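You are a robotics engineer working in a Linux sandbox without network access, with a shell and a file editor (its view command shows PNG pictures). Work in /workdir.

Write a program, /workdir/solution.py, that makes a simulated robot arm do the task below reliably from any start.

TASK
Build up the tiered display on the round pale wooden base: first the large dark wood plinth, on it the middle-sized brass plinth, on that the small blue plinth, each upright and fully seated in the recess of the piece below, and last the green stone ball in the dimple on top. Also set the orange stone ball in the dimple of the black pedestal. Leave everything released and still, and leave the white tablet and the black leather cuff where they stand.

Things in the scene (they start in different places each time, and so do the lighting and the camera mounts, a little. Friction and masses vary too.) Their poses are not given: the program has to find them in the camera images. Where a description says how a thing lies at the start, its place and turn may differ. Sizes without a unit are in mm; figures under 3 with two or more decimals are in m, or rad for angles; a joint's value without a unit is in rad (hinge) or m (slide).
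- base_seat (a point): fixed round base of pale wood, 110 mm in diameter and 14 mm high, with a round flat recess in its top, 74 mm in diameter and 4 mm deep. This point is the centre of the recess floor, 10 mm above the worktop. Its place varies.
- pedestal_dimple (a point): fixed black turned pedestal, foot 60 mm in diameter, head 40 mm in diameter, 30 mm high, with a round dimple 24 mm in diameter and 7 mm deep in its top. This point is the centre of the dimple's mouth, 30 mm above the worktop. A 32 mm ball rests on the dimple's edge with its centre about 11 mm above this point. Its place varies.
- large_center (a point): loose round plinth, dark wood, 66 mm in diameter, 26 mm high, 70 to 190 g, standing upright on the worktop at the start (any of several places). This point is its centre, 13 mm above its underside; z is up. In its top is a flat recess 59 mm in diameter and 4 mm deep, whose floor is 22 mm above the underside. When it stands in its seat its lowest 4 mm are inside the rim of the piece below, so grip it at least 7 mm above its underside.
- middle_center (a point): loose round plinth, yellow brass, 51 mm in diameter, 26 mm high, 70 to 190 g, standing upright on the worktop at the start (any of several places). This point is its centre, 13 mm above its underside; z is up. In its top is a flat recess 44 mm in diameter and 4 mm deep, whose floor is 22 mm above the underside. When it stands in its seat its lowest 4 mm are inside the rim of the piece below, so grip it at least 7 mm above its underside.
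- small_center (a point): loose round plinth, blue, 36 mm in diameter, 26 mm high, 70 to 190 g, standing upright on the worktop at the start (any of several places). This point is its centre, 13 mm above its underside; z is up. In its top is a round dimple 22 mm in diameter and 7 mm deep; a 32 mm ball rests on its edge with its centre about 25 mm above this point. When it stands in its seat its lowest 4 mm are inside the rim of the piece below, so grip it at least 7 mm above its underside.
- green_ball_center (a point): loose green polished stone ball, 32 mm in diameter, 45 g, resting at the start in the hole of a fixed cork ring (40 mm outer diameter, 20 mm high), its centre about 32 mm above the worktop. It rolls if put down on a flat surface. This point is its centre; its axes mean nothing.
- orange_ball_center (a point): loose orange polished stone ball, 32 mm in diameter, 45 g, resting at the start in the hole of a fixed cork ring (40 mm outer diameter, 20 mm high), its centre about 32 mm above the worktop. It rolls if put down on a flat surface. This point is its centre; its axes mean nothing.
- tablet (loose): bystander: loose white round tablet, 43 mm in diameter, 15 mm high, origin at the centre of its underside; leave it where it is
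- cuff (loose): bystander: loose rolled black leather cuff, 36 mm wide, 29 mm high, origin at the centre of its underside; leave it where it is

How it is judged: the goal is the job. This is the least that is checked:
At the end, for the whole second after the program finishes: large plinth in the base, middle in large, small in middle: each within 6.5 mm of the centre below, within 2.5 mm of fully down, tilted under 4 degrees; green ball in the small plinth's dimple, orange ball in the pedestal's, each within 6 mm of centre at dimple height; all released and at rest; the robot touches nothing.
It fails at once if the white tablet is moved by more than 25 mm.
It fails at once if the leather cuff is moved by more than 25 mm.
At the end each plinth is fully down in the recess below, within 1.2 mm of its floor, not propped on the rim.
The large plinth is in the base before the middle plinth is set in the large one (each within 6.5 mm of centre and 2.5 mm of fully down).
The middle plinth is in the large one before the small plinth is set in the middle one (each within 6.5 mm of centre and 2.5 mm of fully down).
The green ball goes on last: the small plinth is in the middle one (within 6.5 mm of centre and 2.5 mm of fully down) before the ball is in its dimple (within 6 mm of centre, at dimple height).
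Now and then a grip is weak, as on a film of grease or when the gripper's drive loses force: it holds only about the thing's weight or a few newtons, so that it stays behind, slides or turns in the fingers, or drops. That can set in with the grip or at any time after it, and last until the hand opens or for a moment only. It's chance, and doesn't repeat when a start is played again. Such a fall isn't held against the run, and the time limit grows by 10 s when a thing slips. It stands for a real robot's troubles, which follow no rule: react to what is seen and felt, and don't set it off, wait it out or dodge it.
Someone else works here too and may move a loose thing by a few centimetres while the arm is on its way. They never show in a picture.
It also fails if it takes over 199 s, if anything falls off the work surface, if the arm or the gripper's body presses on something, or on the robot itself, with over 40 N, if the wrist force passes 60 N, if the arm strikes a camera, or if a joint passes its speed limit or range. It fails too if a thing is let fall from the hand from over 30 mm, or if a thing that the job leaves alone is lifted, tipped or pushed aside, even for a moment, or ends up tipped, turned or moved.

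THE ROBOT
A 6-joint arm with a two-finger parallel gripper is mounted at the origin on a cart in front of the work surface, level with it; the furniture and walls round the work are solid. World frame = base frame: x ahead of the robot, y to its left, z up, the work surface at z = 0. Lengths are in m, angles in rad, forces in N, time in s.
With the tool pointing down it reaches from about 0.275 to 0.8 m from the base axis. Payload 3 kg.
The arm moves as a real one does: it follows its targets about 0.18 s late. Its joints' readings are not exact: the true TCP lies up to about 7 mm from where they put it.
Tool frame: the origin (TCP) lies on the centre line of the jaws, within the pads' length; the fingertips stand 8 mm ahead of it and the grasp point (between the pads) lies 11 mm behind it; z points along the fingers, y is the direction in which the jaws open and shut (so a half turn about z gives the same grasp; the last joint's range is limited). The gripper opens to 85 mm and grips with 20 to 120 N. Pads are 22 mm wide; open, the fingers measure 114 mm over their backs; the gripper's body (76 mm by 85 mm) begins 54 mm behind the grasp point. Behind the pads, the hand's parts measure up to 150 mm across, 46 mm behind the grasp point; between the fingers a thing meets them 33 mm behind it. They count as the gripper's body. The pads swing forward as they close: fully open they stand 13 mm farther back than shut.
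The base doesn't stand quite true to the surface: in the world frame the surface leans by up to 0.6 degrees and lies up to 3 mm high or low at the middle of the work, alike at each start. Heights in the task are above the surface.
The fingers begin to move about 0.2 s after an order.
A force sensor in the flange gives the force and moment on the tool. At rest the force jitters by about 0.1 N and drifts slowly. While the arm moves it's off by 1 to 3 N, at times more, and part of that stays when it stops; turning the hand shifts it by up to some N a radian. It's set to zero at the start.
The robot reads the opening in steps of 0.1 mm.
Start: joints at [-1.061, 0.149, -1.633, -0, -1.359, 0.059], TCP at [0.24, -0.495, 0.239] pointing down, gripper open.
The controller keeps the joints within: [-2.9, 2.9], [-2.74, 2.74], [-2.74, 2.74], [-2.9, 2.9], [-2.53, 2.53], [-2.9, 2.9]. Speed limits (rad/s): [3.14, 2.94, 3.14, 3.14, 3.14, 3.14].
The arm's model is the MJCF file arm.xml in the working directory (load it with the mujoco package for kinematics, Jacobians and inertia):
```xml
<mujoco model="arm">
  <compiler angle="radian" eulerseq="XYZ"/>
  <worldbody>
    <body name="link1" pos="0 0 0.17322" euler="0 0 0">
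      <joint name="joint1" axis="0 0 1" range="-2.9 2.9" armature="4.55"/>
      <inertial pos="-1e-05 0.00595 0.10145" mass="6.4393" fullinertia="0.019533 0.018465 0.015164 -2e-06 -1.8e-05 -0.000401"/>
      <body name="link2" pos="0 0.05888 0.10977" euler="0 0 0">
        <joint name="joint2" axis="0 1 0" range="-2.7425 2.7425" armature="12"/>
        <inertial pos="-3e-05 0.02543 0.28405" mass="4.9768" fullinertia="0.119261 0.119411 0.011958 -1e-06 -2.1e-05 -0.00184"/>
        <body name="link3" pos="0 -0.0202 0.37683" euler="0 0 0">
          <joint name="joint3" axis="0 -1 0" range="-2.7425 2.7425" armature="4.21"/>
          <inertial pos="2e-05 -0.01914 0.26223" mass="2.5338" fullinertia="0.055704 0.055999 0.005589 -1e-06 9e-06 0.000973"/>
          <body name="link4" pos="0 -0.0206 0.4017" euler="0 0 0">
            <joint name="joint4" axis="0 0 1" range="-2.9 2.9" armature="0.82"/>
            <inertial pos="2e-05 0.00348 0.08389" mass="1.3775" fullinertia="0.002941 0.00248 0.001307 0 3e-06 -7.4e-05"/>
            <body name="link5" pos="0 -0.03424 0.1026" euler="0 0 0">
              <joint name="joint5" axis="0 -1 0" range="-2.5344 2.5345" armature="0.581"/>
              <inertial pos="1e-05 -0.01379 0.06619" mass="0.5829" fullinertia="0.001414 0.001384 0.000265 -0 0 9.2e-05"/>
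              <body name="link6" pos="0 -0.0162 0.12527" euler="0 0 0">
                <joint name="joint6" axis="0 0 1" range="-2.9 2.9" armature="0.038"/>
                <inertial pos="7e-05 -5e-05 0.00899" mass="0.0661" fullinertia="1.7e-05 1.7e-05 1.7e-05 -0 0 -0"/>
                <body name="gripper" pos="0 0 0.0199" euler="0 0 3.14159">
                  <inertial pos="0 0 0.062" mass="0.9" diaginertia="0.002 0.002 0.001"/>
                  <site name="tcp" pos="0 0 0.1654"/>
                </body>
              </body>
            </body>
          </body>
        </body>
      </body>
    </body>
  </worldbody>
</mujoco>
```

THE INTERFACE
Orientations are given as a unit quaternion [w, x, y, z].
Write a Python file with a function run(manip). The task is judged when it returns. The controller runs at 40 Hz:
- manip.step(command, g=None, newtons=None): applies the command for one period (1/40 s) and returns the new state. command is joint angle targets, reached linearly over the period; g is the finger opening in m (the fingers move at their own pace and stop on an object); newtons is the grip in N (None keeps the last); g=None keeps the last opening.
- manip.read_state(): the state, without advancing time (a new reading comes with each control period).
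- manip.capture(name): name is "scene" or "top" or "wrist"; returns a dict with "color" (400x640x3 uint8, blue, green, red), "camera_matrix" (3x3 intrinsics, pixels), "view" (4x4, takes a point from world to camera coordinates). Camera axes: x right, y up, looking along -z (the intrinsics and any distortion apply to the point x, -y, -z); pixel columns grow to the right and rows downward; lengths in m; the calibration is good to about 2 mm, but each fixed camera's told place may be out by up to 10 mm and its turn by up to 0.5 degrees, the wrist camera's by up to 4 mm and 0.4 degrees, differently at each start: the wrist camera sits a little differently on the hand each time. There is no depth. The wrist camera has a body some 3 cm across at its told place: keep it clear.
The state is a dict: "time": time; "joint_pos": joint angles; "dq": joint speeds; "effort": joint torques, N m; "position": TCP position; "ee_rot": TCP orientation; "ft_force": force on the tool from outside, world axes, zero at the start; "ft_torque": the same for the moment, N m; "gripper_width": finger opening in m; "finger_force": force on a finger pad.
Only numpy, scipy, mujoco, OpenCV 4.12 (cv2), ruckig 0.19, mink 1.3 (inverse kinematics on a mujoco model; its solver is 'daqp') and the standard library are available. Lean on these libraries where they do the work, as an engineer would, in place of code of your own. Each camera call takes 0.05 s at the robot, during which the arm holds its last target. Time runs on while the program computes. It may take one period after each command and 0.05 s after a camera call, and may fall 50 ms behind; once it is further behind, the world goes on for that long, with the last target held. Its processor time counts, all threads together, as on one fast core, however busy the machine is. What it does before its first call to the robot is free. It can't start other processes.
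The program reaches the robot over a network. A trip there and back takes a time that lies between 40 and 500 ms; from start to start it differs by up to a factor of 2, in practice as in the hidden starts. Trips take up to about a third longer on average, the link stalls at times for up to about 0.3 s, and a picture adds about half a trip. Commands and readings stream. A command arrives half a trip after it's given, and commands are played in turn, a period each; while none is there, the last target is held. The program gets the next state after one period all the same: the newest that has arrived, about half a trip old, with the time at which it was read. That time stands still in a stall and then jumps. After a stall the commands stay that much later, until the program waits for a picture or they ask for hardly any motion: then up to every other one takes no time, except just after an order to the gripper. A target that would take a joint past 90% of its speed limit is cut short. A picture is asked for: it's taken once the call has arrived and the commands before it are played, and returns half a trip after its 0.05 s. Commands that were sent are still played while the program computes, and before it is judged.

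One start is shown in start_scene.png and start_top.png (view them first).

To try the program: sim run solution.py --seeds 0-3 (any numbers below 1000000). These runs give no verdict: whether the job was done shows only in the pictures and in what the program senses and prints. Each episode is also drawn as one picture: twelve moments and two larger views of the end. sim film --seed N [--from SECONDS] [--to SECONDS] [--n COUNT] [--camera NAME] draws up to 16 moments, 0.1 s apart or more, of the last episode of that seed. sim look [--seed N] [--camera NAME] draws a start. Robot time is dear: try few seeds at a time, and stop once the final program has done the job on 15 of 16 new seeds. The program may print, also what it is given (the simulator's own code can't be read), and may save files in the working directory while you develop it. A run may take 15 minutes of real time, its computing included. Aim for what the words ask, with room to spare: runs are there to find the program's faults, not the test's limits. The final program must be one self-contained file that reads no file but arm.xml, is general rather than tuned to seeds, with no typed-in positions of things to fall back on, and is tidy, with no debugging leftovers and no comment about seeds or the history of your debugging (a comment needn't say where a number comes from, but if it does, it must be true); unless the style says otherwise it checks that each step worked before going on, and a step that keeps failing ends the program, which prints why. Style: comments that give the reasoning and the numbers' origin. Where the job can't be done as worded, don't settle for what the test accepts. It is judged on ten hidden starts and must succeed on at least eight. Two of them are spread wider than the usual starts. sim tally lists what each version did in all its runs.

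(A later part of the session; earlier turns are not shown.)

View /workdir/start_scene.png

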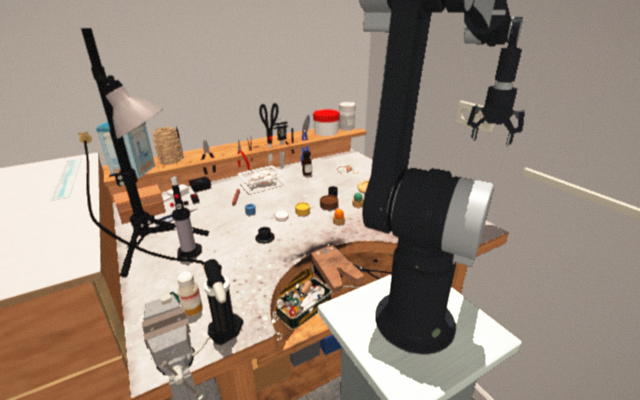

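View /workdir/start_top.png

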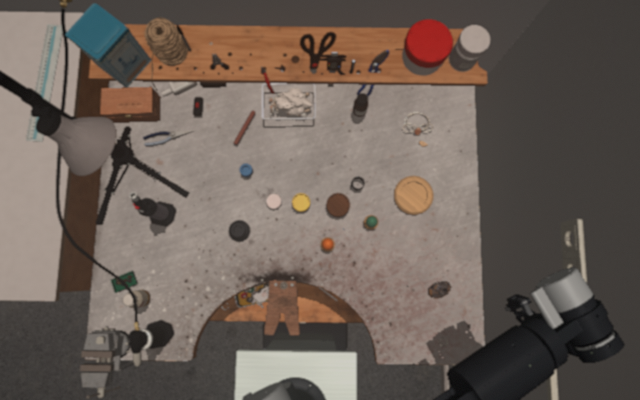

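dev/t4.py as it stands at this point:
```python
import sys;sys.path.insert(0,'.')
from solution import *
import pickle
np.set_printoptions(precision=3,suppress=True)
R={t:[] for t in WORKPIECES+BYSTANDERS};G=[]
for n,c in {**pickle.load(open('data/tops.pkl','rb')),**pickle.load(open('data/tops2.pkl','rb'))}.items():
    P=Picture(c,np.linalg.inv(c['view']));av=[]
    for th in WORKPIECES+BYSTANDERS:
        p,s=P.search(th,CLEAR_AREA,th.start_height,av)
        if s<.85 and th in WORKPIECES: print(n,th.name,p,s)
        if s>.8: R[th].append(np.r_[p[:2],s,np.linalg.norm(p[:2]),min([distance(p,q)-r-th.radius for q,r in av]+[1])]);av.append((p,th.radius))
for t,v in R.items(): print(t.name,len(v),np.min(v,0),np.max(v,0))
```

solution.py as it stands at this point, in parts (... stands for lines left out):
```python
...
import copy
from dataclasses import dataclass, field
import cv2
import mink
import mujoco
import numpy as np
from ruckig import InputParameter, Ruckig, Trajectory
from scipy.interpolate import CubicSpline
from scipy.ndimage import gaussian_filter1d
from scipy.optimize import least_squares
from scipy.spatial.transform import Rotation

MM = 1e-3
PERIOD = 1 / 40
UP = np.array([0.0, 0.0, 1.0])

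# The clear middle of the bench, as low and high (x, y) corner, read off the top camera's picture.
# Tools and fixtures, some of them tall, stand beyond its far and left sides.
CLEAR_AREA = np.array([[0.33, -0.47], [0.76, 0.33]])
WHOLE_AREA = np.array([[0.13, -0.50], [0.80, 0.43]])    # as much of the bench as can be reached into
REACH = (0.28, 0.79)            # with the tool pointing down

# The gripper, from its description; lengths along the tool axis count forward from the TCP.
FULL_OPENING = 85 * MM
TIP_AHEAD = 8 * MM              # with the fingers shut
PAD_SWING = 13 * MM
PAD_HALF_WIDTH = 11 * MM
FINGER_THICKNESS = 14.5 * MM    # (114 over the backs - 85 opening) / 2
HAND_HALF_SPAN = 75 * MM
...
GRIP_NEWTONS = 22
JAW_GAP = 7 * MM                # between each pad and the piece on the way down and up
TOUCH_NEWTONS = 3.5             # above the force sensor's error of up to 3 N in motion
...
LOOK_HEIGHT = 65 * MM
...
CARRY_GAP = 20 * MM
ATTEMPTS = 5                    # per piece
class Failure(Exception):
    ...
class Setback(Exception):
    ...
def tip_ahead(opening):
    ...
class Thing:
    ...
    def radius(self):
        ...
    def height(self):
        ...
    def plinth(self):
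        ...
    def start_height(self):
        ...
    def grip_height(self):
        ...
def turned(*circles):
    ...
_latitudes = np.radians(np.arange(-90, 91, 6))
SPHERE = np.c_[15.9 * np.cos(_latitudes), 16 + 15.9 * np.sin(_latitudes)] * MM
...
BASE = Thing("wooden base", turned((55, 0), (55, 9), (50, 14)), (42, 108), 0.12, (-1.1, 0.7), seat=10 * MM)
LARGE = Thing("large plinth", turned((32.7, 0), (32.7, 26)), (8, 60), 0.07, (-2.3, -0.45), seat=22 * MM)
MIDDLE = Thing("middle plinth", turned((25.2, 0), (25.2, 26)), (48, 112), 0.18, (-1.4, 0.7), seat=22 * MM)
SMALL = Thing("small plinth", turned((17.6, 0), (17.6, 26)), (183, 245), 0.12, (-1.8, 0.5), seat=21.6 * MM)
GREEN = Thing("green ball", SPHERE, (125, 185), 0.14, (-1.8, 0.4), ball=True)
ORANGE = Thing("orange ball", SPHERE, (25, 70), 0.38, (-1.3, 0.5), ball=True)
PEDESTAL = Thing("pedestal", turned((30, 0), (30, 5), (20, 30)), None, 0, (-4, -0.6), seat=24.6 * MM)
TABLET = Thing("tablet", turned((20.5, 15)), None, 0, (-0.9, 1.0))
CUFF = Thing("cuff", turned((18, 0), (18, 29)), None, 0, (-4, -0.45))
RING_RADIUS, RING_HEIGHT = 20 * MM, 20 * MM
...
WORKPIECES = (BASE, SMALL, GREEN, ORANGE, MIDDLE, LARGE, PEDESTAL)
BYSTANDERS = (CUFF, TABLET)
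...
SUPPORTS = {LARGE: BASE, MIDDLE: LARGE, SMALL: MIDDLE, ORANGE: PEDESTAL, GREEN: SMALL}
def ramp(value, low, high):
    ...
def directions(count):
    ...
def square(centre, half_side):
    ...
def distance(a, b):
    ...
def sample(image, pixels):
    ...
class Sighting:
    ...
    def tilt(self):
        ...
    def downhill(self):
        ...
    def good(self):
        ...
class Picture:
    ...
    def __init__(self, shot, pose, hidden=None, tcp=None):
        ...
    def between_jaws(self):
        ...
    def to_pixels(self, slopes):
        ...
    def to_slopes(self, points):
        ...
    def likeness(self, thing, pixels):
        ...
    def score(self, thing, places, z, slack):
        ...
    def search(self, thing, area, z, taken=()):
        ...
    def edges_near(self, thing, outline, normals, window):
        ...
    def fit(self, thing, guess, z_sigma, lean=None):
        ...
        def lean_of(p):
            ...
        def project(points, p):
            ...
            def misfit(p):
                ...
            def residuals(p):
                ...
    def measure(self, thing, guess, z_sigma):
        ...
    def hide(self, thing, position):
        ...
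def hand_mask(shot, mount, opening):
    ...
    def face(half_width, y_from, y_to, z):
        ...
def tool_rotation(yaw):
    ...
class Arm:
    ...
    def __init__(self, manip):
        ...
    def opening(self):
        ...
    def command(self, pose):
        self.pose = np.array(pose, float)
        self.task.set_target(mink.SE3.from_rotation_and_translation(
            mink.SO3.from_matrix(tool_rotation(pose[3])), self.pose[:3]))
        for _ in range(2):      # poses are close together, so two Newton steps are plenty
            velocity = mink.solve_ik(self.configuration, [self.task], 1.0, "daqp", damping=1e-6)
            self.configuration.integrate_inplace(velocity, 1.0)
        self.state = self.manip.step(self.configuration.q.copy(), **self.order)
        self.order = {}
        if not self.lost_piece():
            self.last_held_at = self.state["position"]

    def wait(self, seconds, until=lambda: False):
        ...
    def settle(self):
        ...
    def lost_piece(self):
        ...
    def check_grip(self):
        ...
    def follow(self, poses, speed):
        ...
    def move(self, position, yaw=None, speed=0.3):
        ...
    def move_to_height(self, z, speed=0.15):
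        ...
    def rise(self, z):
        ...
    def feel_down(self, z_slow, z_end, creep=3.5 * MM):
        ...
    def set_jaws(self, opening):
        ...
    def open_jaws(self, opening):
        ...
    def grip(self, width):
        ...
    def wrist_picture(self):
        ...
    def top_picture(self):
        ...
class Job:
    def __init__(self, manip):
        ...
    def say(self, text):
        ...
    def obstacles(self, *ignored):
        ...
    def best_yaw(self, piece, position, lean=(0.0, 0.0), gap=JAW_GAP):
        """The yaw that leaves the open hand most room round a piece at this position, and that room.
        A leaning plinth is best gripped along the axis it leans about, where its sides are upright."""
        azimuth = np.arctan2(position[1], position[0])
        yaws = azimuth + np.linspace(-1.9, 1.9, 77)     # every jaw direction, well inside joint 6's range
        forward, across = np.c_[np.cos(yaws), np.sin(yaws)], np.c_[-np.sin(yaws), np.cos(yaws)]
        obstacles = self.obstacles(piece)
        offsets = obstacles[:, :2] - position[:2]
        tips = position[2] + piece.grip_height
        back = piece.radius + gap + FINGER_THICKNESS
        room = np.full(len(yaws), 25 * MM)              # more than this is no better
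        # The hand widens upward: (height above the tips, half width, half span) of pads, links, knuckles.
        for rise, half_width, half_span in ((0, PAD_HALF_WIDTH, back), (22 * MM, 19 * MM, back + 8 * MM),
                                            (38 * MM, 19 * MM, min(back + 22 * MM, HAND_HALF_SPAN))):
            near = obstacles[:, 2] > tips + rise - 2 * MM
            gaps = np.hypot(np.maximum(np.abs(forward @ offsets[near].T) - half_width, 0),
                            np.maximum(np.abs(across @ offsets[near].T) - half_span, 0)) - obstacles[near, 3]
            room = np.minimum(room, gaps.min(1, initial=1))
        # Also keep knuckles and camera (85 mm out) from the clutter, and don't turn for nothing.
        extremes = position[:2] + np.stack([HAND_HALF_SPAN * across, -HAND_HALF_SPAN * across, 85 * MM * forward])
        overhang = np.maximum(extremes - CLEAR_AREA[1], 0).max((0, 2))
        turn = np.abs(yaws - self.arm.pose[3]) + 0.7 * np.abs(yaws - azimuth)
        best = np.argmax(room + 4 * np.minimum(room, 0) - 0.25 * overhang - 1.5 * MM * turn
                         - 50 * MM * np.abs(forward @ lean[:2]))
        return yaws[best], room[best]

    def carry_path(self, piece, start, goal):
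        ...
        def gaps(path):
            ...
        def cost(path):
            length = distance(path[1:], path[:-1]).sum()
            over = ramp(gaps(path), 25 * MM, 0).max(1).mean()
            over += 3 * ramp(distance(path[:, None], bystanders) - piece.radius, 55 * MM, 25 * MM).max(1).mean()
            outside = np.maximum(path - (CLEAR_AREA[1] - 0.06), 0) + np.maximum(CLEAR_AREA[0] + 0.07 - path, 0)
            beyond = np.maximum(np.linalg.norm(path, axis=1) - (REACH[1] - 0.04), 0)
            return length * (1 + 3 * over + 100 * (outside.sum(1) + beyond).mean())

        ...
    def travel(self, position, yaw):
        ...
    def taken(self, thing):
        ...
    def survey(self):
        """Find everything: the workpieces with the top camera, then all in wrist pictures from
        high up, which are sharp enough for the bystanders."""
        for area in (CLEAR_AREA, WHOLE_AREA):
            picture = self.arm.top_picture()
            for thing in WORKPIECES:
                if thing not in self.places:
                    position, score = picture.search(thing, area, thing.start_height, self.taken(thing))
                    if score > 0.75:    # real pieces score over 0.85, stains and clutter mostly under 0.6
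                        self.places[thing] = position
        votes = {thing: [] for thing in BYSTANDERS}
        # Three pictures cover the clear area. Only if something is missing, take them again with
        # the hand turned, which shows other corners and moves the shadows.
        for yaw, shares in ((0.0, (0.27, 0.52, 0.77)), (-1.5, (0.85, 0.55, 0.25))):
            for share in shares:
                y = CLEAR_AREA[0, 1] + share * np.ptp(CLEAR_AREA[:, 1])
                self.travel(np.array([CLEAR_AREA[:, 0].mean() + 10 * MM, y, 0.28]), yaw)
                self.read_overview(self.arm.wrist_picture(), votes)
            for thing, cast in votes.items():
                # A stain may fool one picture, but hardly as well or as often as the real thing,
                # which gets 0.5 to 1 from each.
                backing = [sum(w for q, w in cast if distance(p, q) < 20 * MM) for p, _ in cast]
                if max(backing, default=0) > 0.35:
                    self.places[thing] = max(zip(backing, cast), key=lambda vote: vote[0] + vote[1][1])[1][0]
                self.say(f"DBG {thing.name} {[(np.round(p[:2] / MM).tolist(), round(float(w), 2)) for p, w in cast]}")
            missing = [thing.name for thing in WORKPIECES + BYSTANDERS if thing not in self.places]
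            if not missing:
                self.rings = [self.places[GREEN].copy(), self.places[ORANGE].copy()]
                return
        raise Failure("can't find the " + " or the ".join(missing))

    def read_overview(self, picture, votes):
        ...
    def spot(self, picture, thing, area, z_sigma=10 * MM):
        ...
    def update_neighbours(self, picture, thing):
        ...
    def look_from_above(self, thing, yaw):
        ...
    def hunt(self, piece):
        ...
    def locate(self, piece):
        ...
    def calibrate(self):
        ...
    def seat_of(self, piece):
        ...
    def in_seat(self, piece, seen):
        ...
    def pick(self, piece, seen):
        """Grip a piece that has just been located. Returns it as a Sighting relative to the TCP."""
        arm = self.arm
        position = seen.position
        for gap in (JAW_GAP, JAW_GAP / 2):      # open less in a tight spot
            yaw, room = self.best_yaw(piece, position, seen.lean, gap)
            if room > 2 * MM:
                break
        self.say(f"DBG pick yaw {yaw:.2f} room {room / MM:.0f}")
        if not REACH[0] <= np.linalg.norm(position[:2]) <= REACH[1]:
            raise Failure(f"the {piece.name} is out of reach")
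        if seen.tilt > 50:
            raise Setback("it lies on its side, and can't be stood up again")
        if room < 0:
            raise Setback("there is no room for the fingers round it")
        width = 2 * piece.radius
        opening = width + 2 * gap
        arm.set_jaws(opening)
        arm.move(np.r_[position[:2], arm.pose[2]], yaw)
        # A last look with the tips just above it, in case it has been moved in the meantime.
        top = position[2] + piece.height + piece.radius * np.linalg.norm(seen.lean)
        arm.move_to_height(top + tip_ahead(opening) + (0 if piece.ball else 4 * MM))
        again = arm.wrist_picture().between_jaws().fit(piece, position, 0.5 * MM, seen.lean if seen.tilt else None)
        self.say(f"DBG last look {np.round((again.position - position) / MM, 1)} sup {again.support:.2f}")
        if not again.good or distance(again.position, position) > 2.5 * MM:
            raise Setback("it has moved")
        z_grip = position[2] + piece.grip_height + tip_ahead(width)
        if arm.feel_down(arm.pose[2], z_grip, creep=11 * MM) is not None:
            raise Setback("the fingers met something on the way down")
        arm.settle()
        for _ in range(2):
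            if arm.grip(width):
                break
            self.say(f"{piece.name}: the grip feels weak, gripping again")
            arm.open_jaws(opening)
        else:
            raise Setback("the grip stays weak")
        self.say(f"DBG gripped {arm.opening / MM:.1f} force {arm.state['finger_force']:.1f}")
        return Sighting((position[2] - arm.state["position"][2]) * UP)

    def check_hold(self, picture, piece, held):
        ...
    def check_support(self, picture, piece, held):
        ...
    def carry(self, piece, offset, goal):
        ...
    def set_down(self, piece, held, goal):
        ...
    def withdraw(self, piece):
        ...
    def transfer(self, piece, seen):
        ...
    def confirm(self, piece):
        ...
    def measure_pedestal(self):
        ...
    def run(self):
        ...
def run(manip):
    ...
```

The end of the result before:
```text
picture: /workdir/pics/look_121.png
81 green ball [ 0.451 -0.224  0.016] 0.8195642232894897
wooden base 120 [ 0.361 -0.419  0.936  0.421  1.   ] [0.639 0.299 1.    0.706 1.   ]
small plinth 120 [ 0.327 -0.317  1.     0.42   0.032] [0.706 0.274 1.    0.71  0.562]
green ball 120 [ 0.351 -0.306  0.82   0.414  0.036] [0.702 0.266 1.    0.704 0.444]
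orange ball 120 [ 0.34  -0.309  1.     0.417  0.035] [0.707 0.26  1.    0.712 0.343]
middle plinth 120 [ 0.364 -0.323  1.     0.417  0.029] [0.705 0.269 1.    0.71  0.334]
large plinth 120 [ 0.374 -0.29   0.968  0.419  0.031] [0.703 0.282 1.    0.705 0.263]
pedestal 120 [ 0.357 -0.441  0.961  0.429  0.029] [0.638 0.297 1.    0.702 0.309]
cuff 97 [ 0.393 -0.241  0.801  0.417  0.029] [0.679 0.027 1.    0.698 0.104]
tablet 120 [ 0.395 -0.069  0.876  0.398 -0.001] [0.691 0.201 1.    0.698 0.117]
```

```bash
cd /workdir; cat > dev/t5.py <<'E'
import sys;sys.path.insert(0,'.')
from solution import *
import pickle
np.set_printoptions(precision=3,suppress=True)
tops={**pickle.load(open('data/tops.pkl','rb')),**pickle.load(open('data/tops2.pkl','rb'))}
c=tops[1];P=Picture(c,np.linalg.inv(c['view']))
xs=np.arange(0.9,0.1,-.001);ys=np.arange(0.55,-0.55,-.001);X,Y=np.meshgrid(xs,ys,indexing='ij')
can=sample(c['color'],P.to_pixels(P.to_slopes(np.stack([X,Y,0*X],-1))))
sec={t:[] for t in WORKPIECES}
for n,c in tops.items():
    P=Picture(c,np.linalg.inv(c['view']));av=[]
    for th in WORKPIECES:
        p,s=P.search(th,CLEAR_AREA,th.start_height,av);p2,s2=P.search(th,WHOLE_AREA,th.start_height,av)
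        if distance(p,p2)>.004: print(n,th.name,p,round(s,2),p2,round(s2,2))
        av.append((p,th.radius));sec[th].append(P.search(th,WHOLE_AREA,th.start_height,av+[(p,.04)])[1])
        cv2.circle(can,(int((.55-p[1])*1e3),int((.9-p[0])*1e3)),3,(0,255,255) if th is BASE else (0,0,0) if th is PEDESTAL else (255,0,0),-1)
print({t.name:np.round(np.percentile(v,[50,95,100]),2) for t,v in sec.items()})
cv2.imwrite('m.png',can)
r=pickle.load(open(f'data/rec_31ca98.pkl','rb'))
for q,k,s in r['log'][::2]:
    if 100<s['time']<102.6: print(f"{s['time']:.2f}",s['ft_force'],round(s['gripper_width']*1e3,1),round(s['finger_force'],1))
E
python dev/t5.py
```

View /workdir/m.png

```text
84 orange ball [ 0.59  -0.107  0.016] 1.0 [ 0.584 -0.107  0.016] 1.0
90 pedestal [0.525 0.141 0.   ] 0.96 [0.184 0.371 0.   ] 0.83
{'wooden base': array([0.44, 0.49, 0.52]), 'small plinth': array([0.3 , 0.56, 0.75]), 'green ball': array([0.  , 0.05, 0.13]), 'orange ball': array([0.67, 0.75, 0.85]), 'middle plinth': array([0.37, 0.52, 0.6 ]), 'large plinth': array([0.5 , 0.63, 0.67]), 'pedestal': array([0.87, 0.95, 0.98])}
100.03 [-1.765 -1.556  0.237] 45.9 0.0
100.08 [-1.873 -1.28   0.479] 45.9 0.0
100.12 [-1.925 -1.334  0.421] 45.9 0.0
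100.17 [-1.961 -1.237  0.167] 45.9 0.0
100.23 [-2.062 -1.407  0.261] 45.9 0.0
100.27 [-2.163 -1.507  0.337] 45.9 0.0
100.33 [-1.872 -1.3    0.279] 45.9 0.0
100.38 [-1.913 -1.156  0.578] 45.9 0.0
100.43 [-2.08  -1.224  0.482] 45.2 0.0
100.48 [-2.125 -1.027  0.342] 38.6 0.0
100.53 [-2.811 -2.244  1.464] 31.3 3.7
100.58 [-2.154 -1.195  1.456] 30.3 22.7
100.62 [-2.066 -1.043  1.163] 30.3 22.7
100.68 [-2.168 -1.189  1.218] 30.3 22.7
100.73 [-2.243 -1.365  1.222] 30.3 22.7
100.78 [-2.371 -1.168  1.24 ] 30.3 22.7
100.82 [-2.082 -1.347  0.547] 31.0 7.7
100.88 [-2.189 -1.333  0.705] 31.7 1.6
100.92 [-2.29  -1.351  0.547] 31.7 1.6
100.98 [-2.265 -1.389  0.695] 31.7 1.6
101.03 [-2.286 -1.33   0.593] 31.7 1.6
101.08 [-2.109 -1.275  0.622] 31.7 1.6
101.12 [-2.209 -1.277  0.533] 31.7 1.6
101.18 [-2.    -1.398  0.682] 31.7 1.6
101.22 [-2.032 -1.157  0.523] 33.9 0.0
101.28 [-2.1   -0.955  0.299] 42.4 0.0
101.33 [-1.989 -1.369  0.663] 45.6 0.0
101.38 [-2.067 -1.111  0.401] 45.9 0.0
101.43 [-2.065 -1.164  0.552] 45.9 0.0
101.47 [-1.925 -1.082  0.483] 45.9 0.0
101.53 [-1.994 -1.166  0.381] 45.9 0.0
101.58 [-1.784 -0.997  0.365] 45.9 0.0
101.63 [-2.038 -1.191  0.238] 45.9 0.0
101.68 [-1.995 -1.043  0.351] 42.3 0.0
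101.73 [-2.115 -0.923  0.518] 35.0 0.0
101.78 [-2.275 -1.408  1.221] 30.3 22.9
101.83 [-2.133 -1.349  1.291] 30.3 22.7
101.88 [-2.293 -1.139  1.548] 30.3 22.7
101.92 [-2.296 -1.455  1.36 ] 30.3 22.7
101.98 [-2.151 -1.611  1.26 ] 30.3 22.7
102.03 [-2.37  -1.116  0.361] 30.8 12.1
102.08 [-1.926 -1.312  0.299] 31.6 2.2
102.13 [-2.021 -1.383  0.369] 31.7 1.3
102.18 [-2.45  -1.484  0.514] 31.7 1.3
102.22 [-2.029 -1.429  0.614] 31.7 1.3
102.28 [-2.122 -1.453  0.376] 31.7 1.3
102.33 [-2.166 -1.273  0.369] 31.7 1.3
102.38 [-1.981 -1.405  0.637] 31.7 1.3
102.43 [-1.976 -1.065  0.453] 35.1 0.0
102.48 [-2.098 -1.069  0.566] 42.4 0.0
102.53 [-1.945 -1.268  0.417] 45.7 0.0
102.53 [-1.945 -1.268  0.417] 45.7 0.0
```

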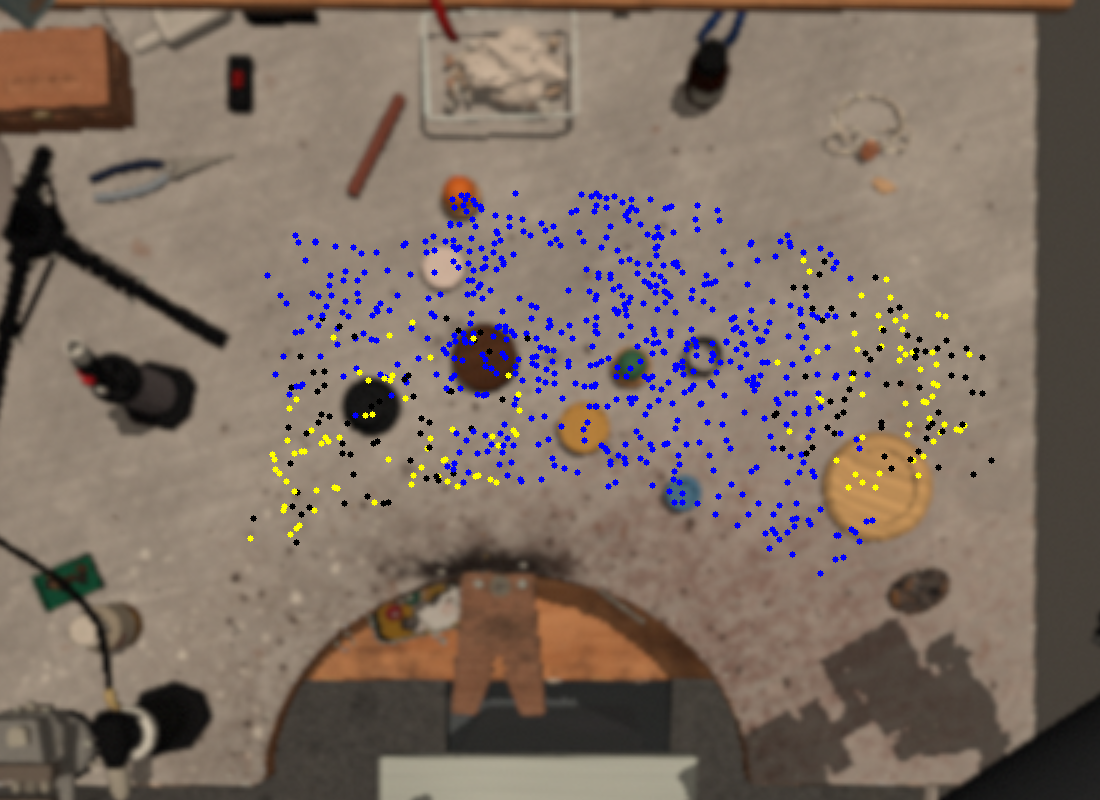

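```bash
cd /workdir; sed -n '/^seed 101/,/REC/p' o.txt | tail -16; python - <<'E'
exec(open('dev/ed.py').read())
rep("CLEAR_AREA = np.array([[0.33, -0.47], [0.76, 0.33]])","CLEAR_AREA = np.array([[0.30, -0.47], [0.76, 0.33]])")
rep("CLEAR_AREA[:, 0].mean() + 10 * MM, y, 0.28]","CLEAR_AREA[:, 0].mean() + 25 * MM, y, 0.28]")
rep("np.maximum(CLEAR_AREA[0] + 0.07 - path, 0)","np.maximum(CLEAR_AREA[0] + 0.1 - path, 0)")
rep("overhang = np.maximum(extremes - CLEAR_AREA[1], 0)","overhang = np.maximum(extremes + 20 * MM - CLEAR_AREA[1], 0)")
rep('''        for _ in range(2):
            if arm.grip(width):
                break
            self.say(f"{piece.name}: the grip feels weak, gripping again")
            arm.open_jaws(opening)
        else:
            raise Setback("the grip stays weak")
''','''        firm = arm.grip(width)
        for _ in range(2):      # if it stays weak it may still hold, and a slip will be noticed
            if not firm:
                self.say(f"{piece.name}: the grip feels weak, gripping again")
                arm.open_jaws(opening)
                firm = arm.grip(width)
''')
save()
E
cp solution.py dev/sol_dbg.py; python dev/t4.py; sed -i 's/WHOLE_AREA/CLEAR_AREA/g' dev/t5.py; python dev/t5.py | grep base; sed -n '/^class Arm/,$p' solution.py
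```

```text
     105.6 s  DBG pick yaw -0.60 room 25
     107.2 s  DBG last look [-0.3  0.   0.3] sup 0.99
     110.4 s  DBG gripped 30.3 force 22.6
     116.6 s  DBG hold [0.3 0.1 0.5] sup 1.00
     116.6 s  DBG support [-0.2  0.2  0. ] sup 1.00 vis 0.46
     120.3 s  DBG touch -0.4
     120.4 s  DBG force [-3.3  0.4  8.4]
     124.1 s  DBG spot green ball score 1.00 [ 502.2 -246.2   73.2] sup 0.97 vis 1.00 tilt 0.0
     124.1 s  the green ball is in place, 1.0 mm off centre
     127.1 s  DBG spot orange ball score 1.00 [456.8  57.1  21.5] sup 1.00 vis 1.00 tilt 0.0
     127.1 s  the orange ball is in place, 0.2 mm off centre
     127.1 s  done
    REC 31ca98
seed 101 drawn, picture: /workdir/pics/film_26_101.png
seed 102 drawn, picture: /workdir/pics/film_26_102.png
2 run
81 green ball [ 0.451 -0.224  0.016] 0.8236807584762573
wooden base 120 [ 0.361 -0.419  0.936  0.421  1.   ] [0.639 0.299 1.    0.706 1.   ]
small plinth 120 [ 0.325 -0.317  1.     0.42   0.032] [0.706 0.274 1.    0.71  0.562]
green ball 120 [ 0.351 -0.306  0.824  0.414  0.036] [0.702 0.266 1.    0.704 0.444]
orange ball 120 [ 0.34  -0.309  1.     0.417  0.035] [0.707 0.26  1.    0.712 0.343]
middle plinth 120 [ 0.364 -0.323  1.     0.417  0.029] [0.705 0.269 1.    0.71  0.334]
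large plinth 120 [ 0.374 -0.29   0.967  0.419  0.031] [0.703 0.282 1.    0.705 0.263]
pedestal 120 [ 0.357 -0.441  0.957  0.429  0.029] [0.638 0.297 1.    0.702 0.309]
cuff 96 [ 0.393 -0.241  0.8    0.417  0.029] [0.679 0.027 1.    0.698 0.104]
tablet 120 [ 0.395 -0.069  0.876  0.398 -0.001] [0.691 0.201 1.    0.698 0.117]
{'wooden base': array([0.13, 0.19, 0.23]), 'small plinth': array([0.02, 0.39, 0.75]), 'green ball': array([0., 0., 0.]), 'orange ball': array([0.53, 0.62, 0.66]), 'middle plinth': array([0.28, 0.53, 0.57]), 'large plinth': array([0.36, 0.5 , 0.53]), 'pedestal': array([0.42, 0.53, 0.58])}
class Arm:
    """Cartesian moves with the tool pointing down, the gripper and the cameras.
    A pose is (x, y, z, yaw) of the TCP."""

    def __init__(self, manip):
        self.configuration = mink.Configuration(mujoco.MjModel.from_xml_path("arm.xml"))
        self.task = mink.FrameTask("tcp", "site", position_cost=1.0, orientation_cost=1.0)
        self.manip = manip
        self.state = manip.read_state()
        self.configuration.update(self.state["joint_pos"])
        tool = np.eye(4)
        tool[:3, :3] = Rotation.from_quat(self.state["ee_rot"], scalar_first=True).as_matrix()
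        tool[:3, 3] = self.state["position"]
        self.pose = np.r_[tool[:3, 3], np.arctan2(tool[1, 0], tool[0, 0])]
        self.home = self.pose.copy()
        self.told_mount = np.linalg.inv(manip.capture("wrist")["view"] @ tool)
        self.mount = self.told_mount.copy()     # corrected by the calibration
        self.order = {}                         # for the gripper, sent with the next command
        self.held_width = None                  # while a piece is held
        self.last_held_at = None                # where the TCP was when a lost piece was last felt

    @property
    def opening(self):
        return self.state["gripper_width"]

    def command(self, pose):
        self.pose = np.array(pose, float)
        self.task.set_target(mink.SE3.from_rotation_and_translation(
            mink.SO3.from_matrix(tool_rotation(pose[3])), self.pose[:3]))
        for _ in range(2):      # poses are close together, so two Newton steps are plenty
            velocity = mink.solve_ik(self.configuration, [self.task], 1.0, "daqp", damping=1e-6)
            self.configuration.integrate_inplace(velocity, 1.0)
        self.state = self.manip.step(self.configuration.q.copy(), **self.order)
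        self.order = {}
        if not self.lost_piece():
            self.last_held_at = self.state["position"]

    def wait(self, seconds, until=lambda: False):
        for _ in range(round(seconds / PERIOD)):
            self.command(self.pose)
            if until():
                break

    def settle(self):
        """Wait until the readings show that the arm has caught up and stopped."""
        self.wait(1.5, lambda: np.linalg.norm(self.state["position"] - self.pose[:3]) < 1.0 * MM
                  and np.abs(self.state["dq"]).max() < 0.015)

    def lost_piece(self):
        """The jaws close further once the piece is out of them."""
        return self.held_width is not None and self.opening < self.held_width - 5 * MM

    def check_grip(self):
        if self.lost_piece():
            raise Setback("it slipped out of the fingers")

    def follow(self, poses, speed):
        """Move smoothly through the poses. If the held piece is lost, brake and raise Setback."""
        poses = np.vstack([self.pose, poses])
        # Yaw counts as travel too, scaled so that the wrist turns at no more than 1.8 rad/s.
        lengths = np.linalg.norm(np.diff(poses, axis=0) * [1, 1, 1, speed / 1.8], axis=1)
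        keep = np.r_[True, lengths > 1e-5]
        if keep.sum() < 2:
            return
        along = np.r_[0, np.cumsum(lengths)][keep]
        path = CubicSpline(along, poses[keep])
        request, timing = InputParameter(1), Trajectory(1)
        request.target_position = [along[-1]]
        request.max_velocity, request.max_acceleration, request.max_jerk = [speed], [3 * speed], [20 * speed]
        Ruckig(1).calculate(request, timing)
        clock, rate = 0.0, 1.0
        while clock < timing.duration and rate > 0:
            if self.lost_piece():
                rate -= PERIOD / 0.3
            clock = min(clock + max(rate, 0) * PERIOD, timing.duration)
            self.command(path(timing.at_time(clock)[0][0]))
        self.check_grip()

    def move(self, position, yaw=None, speed=0.3):
        self.follow([np.r_[position, self.pose[3] if yaw is None else yaw]], speed)

    def move_to_height(self, z, speed=0.15):
        self.move(np.r_[self.pose[:2], z], speed=speed)

    def rise(self, z):
        """Friction makes the shoulder start late, which pulls a brisk lift 4 mm sideways.
        So take the first millimetres slowly."""
        if z > self.pose[2]:
            self.move_to_height(min(z, self.pose[2] + 5 * MM), speed=0.025)
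            self.move_to_height(z, speed=0.1)

    def feel_down(self, z_slow, z_end, creep=3.5 * MM):
        """Go straight down to z_end, slowing to a creep by z_slow, and stop at a touch.
        Returns the TCP's height at the touch, or None.

        The arm presses with some 10 N for each millimetre commanded past a contact, and the
        command runs about 0.4 s ahead of the readings. Hence the creep, and a pause whenever
        the readings fall further behind than that, as they do when the link is slow."""
        forces = [self.state["ft_force"][2]]
        speed, waited = 0.0, 0.0
        while waited < 0.6:
            z = self.pose[2]
            speed = min(speed + 0.15 * PERIOD, creep + 3 * max(z - z_slow, 0), 12 * MM)
            if z <= z_end:
                waited += PERIOD
                if self.state["position"][2] < z_end + 0.7 * MM:
                    break
            elif self.state["position"][2] - z < 1 * MM + 0.45 * speed:
                z = max(z - speed * PERIOD, z_end)
            self.command(np.r_[self.pose[:2], z, self.pose[3]])
            forces.append(self.state["ft_force"][2])
            if forces[-1] - np.median(forces[-60:]) > TOUCH_NEWTONS or self.lost_piece():
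                z = self.state["position"][2]
                self.command(np.r_[self.pose[:2], z, self.pose[3]])     # take back what was commanded beyond it
                self.check_grip()
                return z
        return None

    def set_jaws(self, opening):
        """Start the fingers moving, without waiting for them."""
        self.held_width = None
        self.order = {"g": min(opening, FULL_OPENING), "newtons": GRIP_NEWTONS}

    def open_jaws(self, opening):
        self.set_jaws(opening)
        self.wait(2.0, lambda: abs(self.opening - min(opening, FULL_OPENING)) < 1.5 * MM)

    def grip(self, width):
        """Close on a piece of the given width, and check that it is what stopped the fingers.
        Returns whether the grip feels firm."""
        self.set_jaws(width - 12 * MM)
        self.wait(2.0, lambda: self.opening < width + 3 * MM)
        arrived = self.state["time"]
        self.wait(1.0, lambda: self.state["time"] > arrived + 0.3)     # for the pads to bed in
        if abs(self.opening - width) > 4 * MM:      # on a ball the pads give by 2 mm
            raise Setback(f"the fingers stopped at {self.opening / MM:.0f} mm, not {width / MM:.0f}")
        self.held_width = width
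        return self.state["finger_force"] > 0.7 * GRIP_NEWTONS      # sound grips read within 15% of the order

    def wrist_picture(self):
        """Taken at rest; it also tells where the TCP was."""
        self.settle()
        shot = self.manip.capture("wrist")
        tool = np.linalg.inv(self.told_mount @ shot["view"])
        return Picture(shot, tool @ self.mount, hand_mask(shot, self.mount, self.opening), tool[:3, 3])

    def top_picture(self):
        shot = self.manip.capture("top")
        return Picture(shot, np.linalg.inv(shot["view"]))


# --------------------------------------------------------------------------------------- job

class Job:
    def __init__(self, manip):
        self.arm = Arm(manip)
        self.places = {}        # where each thing was last seen
        self.rings = []         # the cork rings' positions
        self.seated = set()     # the pieces known to be in their places
        self.exact = set()      # the fixed things and seated pieces, once measured from straight above
        self.worktop = 0.0      # its height where the base stands

    def say(self, text):
        print(f"{self.arm.state['time']:6.1f} s  {text}")

    # ---- keeping clear of things

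    def obstacles(self, *ignored):
        """Rows of (x, y, height of top, radius)."""
        rows = [(*p[:2], p[2] + thing.height, thing.radius + (2 * MM if thing in BYSTANDERS else 0))
                for thing, p in self.places.items() if thing not in ignored]
        return np.array(rows + [(*p[:2], self.worktop + RING_HEIGHT, RING_RADIUS) for p in self.rings])

    def best_yaw(self, piece, position, lean=(0.0, 0.0), gap=JAW_GAP):
        """The yaw that leaves the open hand most room round a piece at this position, and that room.
        A leaning plinth is best gripped along the axis it leans about, where its sides are upright."""
        azimuth = np.arctan2(position[1], position[0])
        yaws = azimuth + np.linspace(-1.9, 1.9, 77)     # every jaw direction, well inside joint 6's range
        forward, across = np.c_[np.cos(yaws), np.sin(yaws)], np.c_[-np.sin(yaws), np.cos(yaws)]
        obstacles = self.obstacles(piece)
        offsets = obstacles[:, :2] - position[:2]
        tips = position[2] + piece.grip_height
        back = piece.radius + gap + FINGER_THICKNESS
        room = np.full(len(yaws), 25 * MM)              # more than this is no better
        # The hand widens upward: (height above the tips, half width, half span) of pads, links, knuckles.
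        for rise, half_width, half_span in ((0, PAD_HALF_WIDTH, back), (22 * MM, 19 * MM, back + 8 * MM),
                                            (38 * MM, 19 * MM, min(back + 22 * MM, HAND_HALF_SPAN))):
            near = obstacles[:, 2] > tips + rise - 2 * MM
            gaps = np.hypot(np.maximum(np.abs(forward @ offsets[near].T) - half_width, 0),
                            np.maximum(np.abs(across @ offsets[near].T) - half_span, 0)) - obstacles[near, 3]
            room = np.minimum(room, gaps.min(1, initial=1))
        # Also keep knuckles and camera (85 mm out) from the clutter, and don't turn for nothing.
        extremes = position[:2] + np.stack([HAND_HALF_SPAN * across, -HAND_HALF_SPAN * across, 85 * MM * forward])
        overhang = np.maximum(extremes + 20 * MM - CLEAR_AREA[1], 0).max((0, 2))
        turn = np.abs(yaws - self.arm.pose[3]) + 0.7 * np.abs(yaws - azimuth)
        best = np.argmax(room + 4 * np.minimum(room, 0) - 0.25 * overhang - 1.5 * MM * turn
                         - 50 * MM * np.abs(forward @ lean[:2]))
        return yaws[best], room[best]

    def carry_path(self, piece, start, goal):
        """Positions of the piece from above start to above goal. What drops from the hand
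        should land on bare worktop and from low down, so the path bends round other things,
        bystanders above all, and climbs only where it has to."""
        share = np.linspace(0, 1, 40)[:, None]
        line = start[:2] + share * (goal[:2] - start[:2])
        sideways = np.array([start[1] - goal[1], goal[0] - start[0]]) / max(distance(start, goal), 0.2)
        obstacles = self.obstacles(piece)
        bystanders = np.array([self.places[thing] for thing in BYSTANDERS])

        def gaps(path):
            return distance(path[:, None], obstacles) - obstacles[:, 3] - piece.radius

        def cost(path):
            length = distance(path[1:], path[:-1]).sum()
            over = ramp(gaps(path), 25 * MM, 0).max(1).mean()
            over += 3 * ramp(distance(path[:, None], bystanders) - piece.radius, 55 * MM, 25 * MM).max(1).mean()
            outside = np.maximum(path - (CLEAR_AREA[1] - 0.06), 0) + np.maximum(CLEAR_AREA[0] + 0.1 - path, 0)
            beyond = np.maximum(np.linalg.norm(path, axis=1) - (REACH[1] - 0.04), 0)
            return length * (1 + 3 * over + 100 * (outside.sum(1) + beyond).mean())

        bends = np.linspace(-0.14, 0.14, 15)
        path = min((line + sideways * (a * np.sin(np.pi * share) + b * np.sin(2 * np.pi * share))
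                    for a in bends for b in bends[4:-4]), key=cost)
        # Be above whatever comes within the fingers' sweep, and climb to it at 45 degrees.
        needed = obstacles[:, 2] + CARRY_GAP - np.maximum(gaps(path) - FINGER_THICKNESS - 20 * MM, 0)
        heights = np.maximum(needed.max(1), self.worktop + 35 * MM)     # never lower than the bystanders' tops
        return np.c_[path, gaussian_filter1d(heights, 1.5, mode="nearest")]

    def travel(self, position, yaw):
        """Move the empty hand, passing well above everything."""
        arm = self.arm
        reach = np.linalg.norm(position[:2])
        position = np.r_[position[:2] * np.clip(reach, *REACH) / reach, position[2]]
        safe = self.obstacles()[:, 2].max() + TIP_AHEAD + 15 * MM
        if arm.pose[2] < safe:
            arm.move_to_height(safe + 5 * MM)
        arm.move(np.r_[position[:2], max(position[2], safe)], yaw)

    # ---- looking

    def taken(self, thing):
        return [(p, other.radius) for other, p in self.places.items() if other is not thing]

    def survey(self):
        """Find everything: the workpieces with the top camera, then all in wrist pictures from
        high up, which are sharp enough for the bystanders."""
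        for area in (CLEAR_AREA, WHOLE_AREA):
            picture = self.arm.top_picture()
            for thing in WORKPIECES:
< truncated lines 277-350 >
...2], position[2]]

    def look_from_above(self, thing, yaw):
        self.travel(self.places[thing] + (thing.height + LOOK_HEIGHT) * UP, yaw)
        return self.arm.wrist_picture()

    def hunt(self, piece):
        """Search the whole bench for a piece that isn't where it was, and note its place."""
        self.say(f"searching for the {piece.name}")
        self.travel(np.r_[self.places[piece][:2], 0.25], 0.0)
        seen = self.spot(self.arm.wrist_picture(), piece, WHOLE_AREA)
        if seen and seen.support > 0.8:
            self.places[piece] = seen.position
            return
        self.travel(self.arm.home[:3], self.arm.home[3])    # out of the top camera's way
        self.arm.settle()
        position, score = self.arm.top_picture().search(piece, WHOLE_AREA, self.worktop)
        if score < 0.65:    # stains and clutter score up to about this
            raise Failure(f"the {piece.name} is nowhere to be seen")
        self.places[piece] = position

    def locate(self, piece):
        """Measure a piece from straight above, with the hand turned ready to grip it."""
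        self.arm.open_jaws(FULL_OPENING)
        hunted = False
        for _ in range(5):
            yaw, _ = self.best_yaw(piece, self.places[piece])
            picture = self.look_from_above(piece, yaw)
            seen = self.spot(picture, piece, square(self.places[piece], 90 * MM))
            if seen is None:
                if hunted:
                    break
                self.hunt(piece)
                hunted = True
                continue
            shift = np.linalg.norm(seen.position - self.places[piece])
            if shift > 15 * MM:
                self.say(f"DBG {piece.name} moved {np.round((seen.position - self.places[piece]) / MM)}")
            self.places[piece] = seen.position
            self.update_neighbours(picture, piece)
            if shift < 15 * MM:
                return seen
        raise Setback("it can't be seen clearly and at rest")

    def calibrate(self):
        """Find the wrist camera's true place on the hand, and with it the base's position.

        As the hand turns about its own axis above the base, a sideways error in the camera's
        place makes the base seem to move in a circle, whose centre is where it really is. The
        error in height then shows by touching the floor of the recess with the fingertips."""
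        arm = self.arm
        place = self.places[BASE]
        inward = -np.sign(place[1] - CLEAR_AREA[:, 1].mean())   # swing the camera away from the clutter
        yaws = np.arctan2(place[1], place[0]) + inward * np.array([2.3, 1.05, -0.2])
        rows, positions = [], []
        for yaw in yaws:
            picture = self.look_from_above(BASE, yaw)
            seen = self.spot(picture, BASE, square(place, 40 * MM))
            if seen:
                rows.append(np.c_[np.eye(2), -tool_rotation(yaw)[:2, :2]])
                positions.append(seen.position)
        if len(rows) < 2:
            raise Failure("the wrist camera can't make out the wooden base")
        rows, positions = np.vstack(rows), np.array(positions)
        solution = np.linalg.lstsq(rows, positions[:, :2].ravel())[0]
        misfit = np.abs(rows @ solution - positions[:, :2].ravel()).max()
        if misfit > 1.5 * MM:
            raise Failure("the views of the wooden base disagree")
        base = np.r_[solution[:2], positions[:, 2].mean()]

        z_touch = base[2] + BASE.seat + TIP_AHEAD
        arm.set_jaws(0.0)
        arm.move(np.r_[base[:2], z_touch + 12 * MM], speed=0.08)
        arm.wait(2.0, lambda: arm.opening < 1 * MM)
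        z = arm.feel_down(z_touch + 6.5 * MM, z_touch - 10 * MM)    # 4 mm for the camera's place, 2.5 for the fit
        if z is None:
            raise Failure("the fingertips didn't meet the wooden base where the camera saw it")
        arm.rise(z + 35 * MM)
        arm.set_jaws(FULL_OPENING)
        arm.mount[:3, 3] += np.r_[solution[2:], z_touch - z]        # the tool's z points down
        self.places[BASE] = base + (z - z_touch) * UP
        self.exact.add(BASE)
        self.worktop = self.places[BASE][2]
        self.say(f"wrist camera corrected by {np.round((arm.mount - arm.told_mount)[:3, 3] / MM, 1)} mm")
        self.say(f"DBG misfit {misfit / MM:.2f} base {np.round(self.places[BASE] / MM, 1)}")

    # ---- moving a piece

    def seat_of(self, piece):
        """Where the piece belongs."""
        support = SUPPORTS[piece]
        return self.places[support] + support.seat * UP

    def in_seat(self, piece, seen):
        """A recess leaves 4 mm all round, so a plinth within 3 mm of its centre can't be on the
        rim. A ball can't rest within 5 mm of a dimple's middle without being in it."""
        seat = self.seat_of(piece)
        return (distance(seen.position, seat) < (5 if piece.ball else 3) * MM
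                and abs(seen.position[2] - seat[2]) < 6 * MM and seen.tilt < 3)

    def pick(self, piece, seen):
        """Grip a piece that has just been located. Returns it as a Sighting relative to the TCP."""
        arm = self.arm
        position = seen.position
        for gap in (JAW_GAP, JAW_GAP / 2):      # open less in a tight spot
            yaw, room = self.best_yaw(piece, position, seen.lean, gap)
            if room > 2 * MM:
                break
        self.say(f"DBG pick yaw {yaw:.2f} room {room / MM:.0f}")
        if not REACH[0] <= np.linalg.norm(position[:2]) <= REACH[1]:
            raise Failure(f"the {piece.name} is out of reach")
        if seen.tilt > 50:
            raise Setback("it lies on its side, and can't be stood up again")
        if room < 0:
            raise Setback("there is no room for the fingers round it")
        width = 2 * piece.radius
        opening = width + 2 * gap
        arm.set_jaws(opening)
        arm.move(np.r_[position[:2], arm.pose[2]], yaw)
        # A last look with the tips just above it, in case it has been moved in the meantime.
        top = position[2] + piece.height + piece.radius * np.linalg.norm(seen.lean)
        arm.move_to_height(top + tip_ahead(opening) + (0 if piece.ball else 4 * MM))
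        again = arm.wrist_picture().between_jaws().fit(piece, position, 0.5 * MM, seen.lean if seen.tilt else None)
        self.say(f"DBG last look {np.round((again.position - position) / MM, 1)} sup {again.support:.2f}")
        if not again.good or distance(again.position, position) > 2.5 * MM:
            raise Setback("it has moved")
        z_grip = position[2] + piece.grip_height + tip_ahead(width)
        if arm.feel_down(arm.pose[2], z_grip, creep=11 * MM) is not None:
            raise Setback("the fingers met something on the way down")
        arm.settle()
        firm = arm.grip(width)
        for _ in range(2):      # if it stays weak it may still hold, and a slip will be noticed
            if not firm:
                self.say(f"{piece.name}: the grip feels weak, gripping again")
                arm.open_jaws(opening)
                firm = arm.grip(width)
        self.say(f"DBG gripped {arm.opening / MM:.1f} force {arm.state['finger_force']:.1f}")
        return Sighting((position[2] - arm.state["position"][2]) * UP)

    def check_hold(self, picture, piece, held):
        """See how the piece sits in the hand now. Both Sightings are relative to the TCP."""
        picture = picture.between_jaws()
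        expected = picture.tcp + held.position
        seen = picture.fit(piece, expected, 0.5 * MM)
        self.say(f"DBG hold {np.round((seen.position - expected) / MM, 1)} sup {seen.support:.2f}")
        if seen.support > 0.75 and np.linalg.norm(seen.position - expected) < 2 * MM:
            return held
        # It may have slid or turned. Try it at each depth down to the fingertips, leaning either way.
        jaw_axis = tool_rotation(self.arm.pose[3])[:, 1]
        leans = [None] if piece.ball else [None, *(angle * jaw_axis for angle in (0, -0.4, 0.4))]
        best = max((picture.fit(piece, expected - slid * UP, 5 * MM, lean)
                    for slid in np.arange(0, 13, 6) * MM for lean in leans),
                   key=lambda fit: fit.support - (0.05 if fit.tilt else 0))
        self.say(f"DBG slid {np.round((best.position - expected) / MM, 1)} sup {best.support:.2f} tilt {best.tilt:.1f}")
        if best.support < 0.75:
            return held
        if best.position[2] > expected[2]:      # nothing slides upward, so trust the bearing but not the size
            ray = best.position - picture.eye
            best.position = best.position + ray * (expected[2] - best.position[2]) / ray[2]
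        best.position = best.position - picture.tcp
        return best

    def check_support(self, picture, piece, held):
        """A loose support may have been jogged in its recess. Its near side shows below the held piece."""
        support = SUPPORTS[piece]
        if support.plinth:
            picture.hide(piece, picture.tcp + held.position)
            seen = picture.fit(support, self.places[support], 0.1 * MM)
            shift = distance(seen.position, self.places[support])
            self.say(f"DBG support {np.round((seen.position - self.places[support]) / MM, 1)} sup {seen.support:.2f} vis {seen.visible:.2f}")
            if seen.support > 0.85 and seen.visible > 0.25 and shift > 1.5 * MM:    # less is within this view's error
                self.places[support][:2] = seen.position[:2]

    def carry(self, piece, offset, goal):
        """Lift the piece and bring it above the goal."""
        arm = self.arm
        path = self.carry_path(piece, arm.pose[:3] + offset, goal) - offset
        yaw, _ = self.best_yaw(piece, goal)
        arm.rise(path[0, 2])
        path[0] = arm.pose[:3]
        # A dropped ball rolls on at the speed it was carried, so balls go slowly.
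        arm.follow(np.c_[path, np.linspace(arm.pose[3], yaw, len(path))], 0.12 if piece.ball else 0.2)

    def set_down(self, piece, held, goal):
        """Lower the held piece onto the goal until it is felt to stand, and let go."""
        arm = self.arm
        # A leaning plinth lands on its low edge and tips flat about it, so aim that edge.
        cos, sin = np.cos(np.radians(held.tilt)), np.sin(np.radians(held.tilt))
        radius, half = piece.radius, piece.height / 2
        tcp = (goal - held.position + (radius * (1 - cos) + half * sin) * held.downhill
               + (radius * sin - half * (1 - cos)) * UP)
        arm.move(np.r_[tcp[:2], arm.pose[2]], speed=0.05)
        z_touch = tcp[2]
        # Heights are good to about 2 mm. With a weak grip no touch is felt; the piece just slides up.
        z = arm.feel_down(z_touch + 3 * MM, z_touch - 4 * MM)
        self.say(f"DBG touch {None if z is None else round((z - z_touch) / MM, 1)}")
        arm.wait(0.15)
        self.say(f"DBG force {np.round(arm.state['ft_force'], 1)}")
        self.places[piece] = goal.copy()
        arm.open_jaws(2 * piece.radius + 2 * JAW_GAP)

    def withdraw(self, piece):
        """Rise clear of a piece that is, or may be, between the fingers, and only then open wide."""
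        arm = self.arm
        arm.rise(max(arm.pose[2] + piece.height + 10 * MM, self.obstacles()[:, 2].max() + 30 * MM))
        arm.set_jaws(FULL_OPENING)

    def transfer(self, piece, seen):
        """Take a piece that has just been located to its seat."""
        arm = self.arm
        try:
            held = self.pick(piece, seen)
            self.carry(piece, held.position, self.seat_of(piece))
            picture = arm.wrist_picture()
            held = self.check_hold(picture, piece, held)
            self.check_support(picture, piece, held)
            self.set_down(piece, held, self.seat_of(piece))
        except Setback:
            if arm.held_width is not None:      # it fell, perhaps onto something
                obstacles = self.obstacles(piece)
                below = obstacles[distance(obstacles, arm.last_held_at) < obstacles[:, 3] + piece.radius]
                self.places[piece] = np.r_[arm.last_held_at[:2], below[:, 2].max(initial=self.worktop)]
            if arm.opening < 2 * piece.radius + JAW_GAP / 2:
                arm.open_jaws(2 * piece.radius + 2 * JAW_GAP)
            raise
        finally:
            self.withdraw(piece)

    def confirm(self, piece):
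        """Look whether a piece sits in its seat, and if so note its exact place."""
        seat = self.seat_of(piece)
        self.places[piece] = seat
        self.arm.open_jaws(FULL_OPENING)
        picture = self.look_from_above(piece, self.best_yaw(piece, seat)[0])
        seen = self.spot(picture, piece, square(seat, 20 * MM), z_sigma=1 * MM)
        if seen is None:
            return False
        self.places[piece] = seen.position
        if not self.in_seat(piece, seen):
            return False
        self.places[piece] = np.r_[seen.position[:2], seat[2]]
        self.say(f"the {piece.name} is in place, {distance(seen.position, seat) / MM:.1f} mm off centre")
        return True

    def measure_pedestal(self):
        self.arm.open_jaws(FULL_OPENING)
        for _ in range(3):
            yaw, _ = self.best_yaw(ORANGE, self.seat_of(ORANGE))
            seen = self.spot(self.look_from_above(PEDESTAL, yaw), PEDESTAL, square(self.places[PEDESTAL], 40 * MM))
            if seen:
                self.places[PEDESTAL] = seen.position
                self.exact.add(PEDESTAL)
                return
        raise Failure("the wrist camera can't make out the pedestal")

    def run(self):
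        self.survey()
        self.calibrate()
        tries = dict.fromkeys(SUPPORTS, 0)
        while len(self.seated) < len(SUPPORTS):
            piece = next(piece for piece in SUPPORTS if piece not in self.seated)
            if tries[piece] == ATTEMPTS:
                raise Failure(f"the {piece.name} isn't in place after {ATTEMPTS} tries")
            if piece is ORANGE and PEDESTAL not in self.exact:
                self.measure_pedestal()
            tries[piece] += 1
            try:
                seen = self.locate(piece)
                if not self.in_seat(piece, seen):
                    self.transfer(piece, seen)
                if not self.confirm(piece):
                    raise Setback("it isn't seated")
            except Setback as setback:
                self.say(f"{piece.name}: {setback}")
                continue
            self.seated.add(piece)
            self.exact.add(piece)
            # A fumbled green ball may have knocked the orange one off. The plinths need no second
            # look, as the piece on top was seen at its proper place and height.
            if piece is GREEN and tries[piece] > 1 and not self.confirm(ORANGE):
                self.seated.remove(ORANGE)


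def run(manip):
    cv2.setNumThreads(1)    # all threads' time is charged, and these jobs are too small to share out
    job = Job(manip)
    try:
        job.run()
        job.say("done")
    except Failure as failure:
        job.say(f"stopped: {failure}")
```

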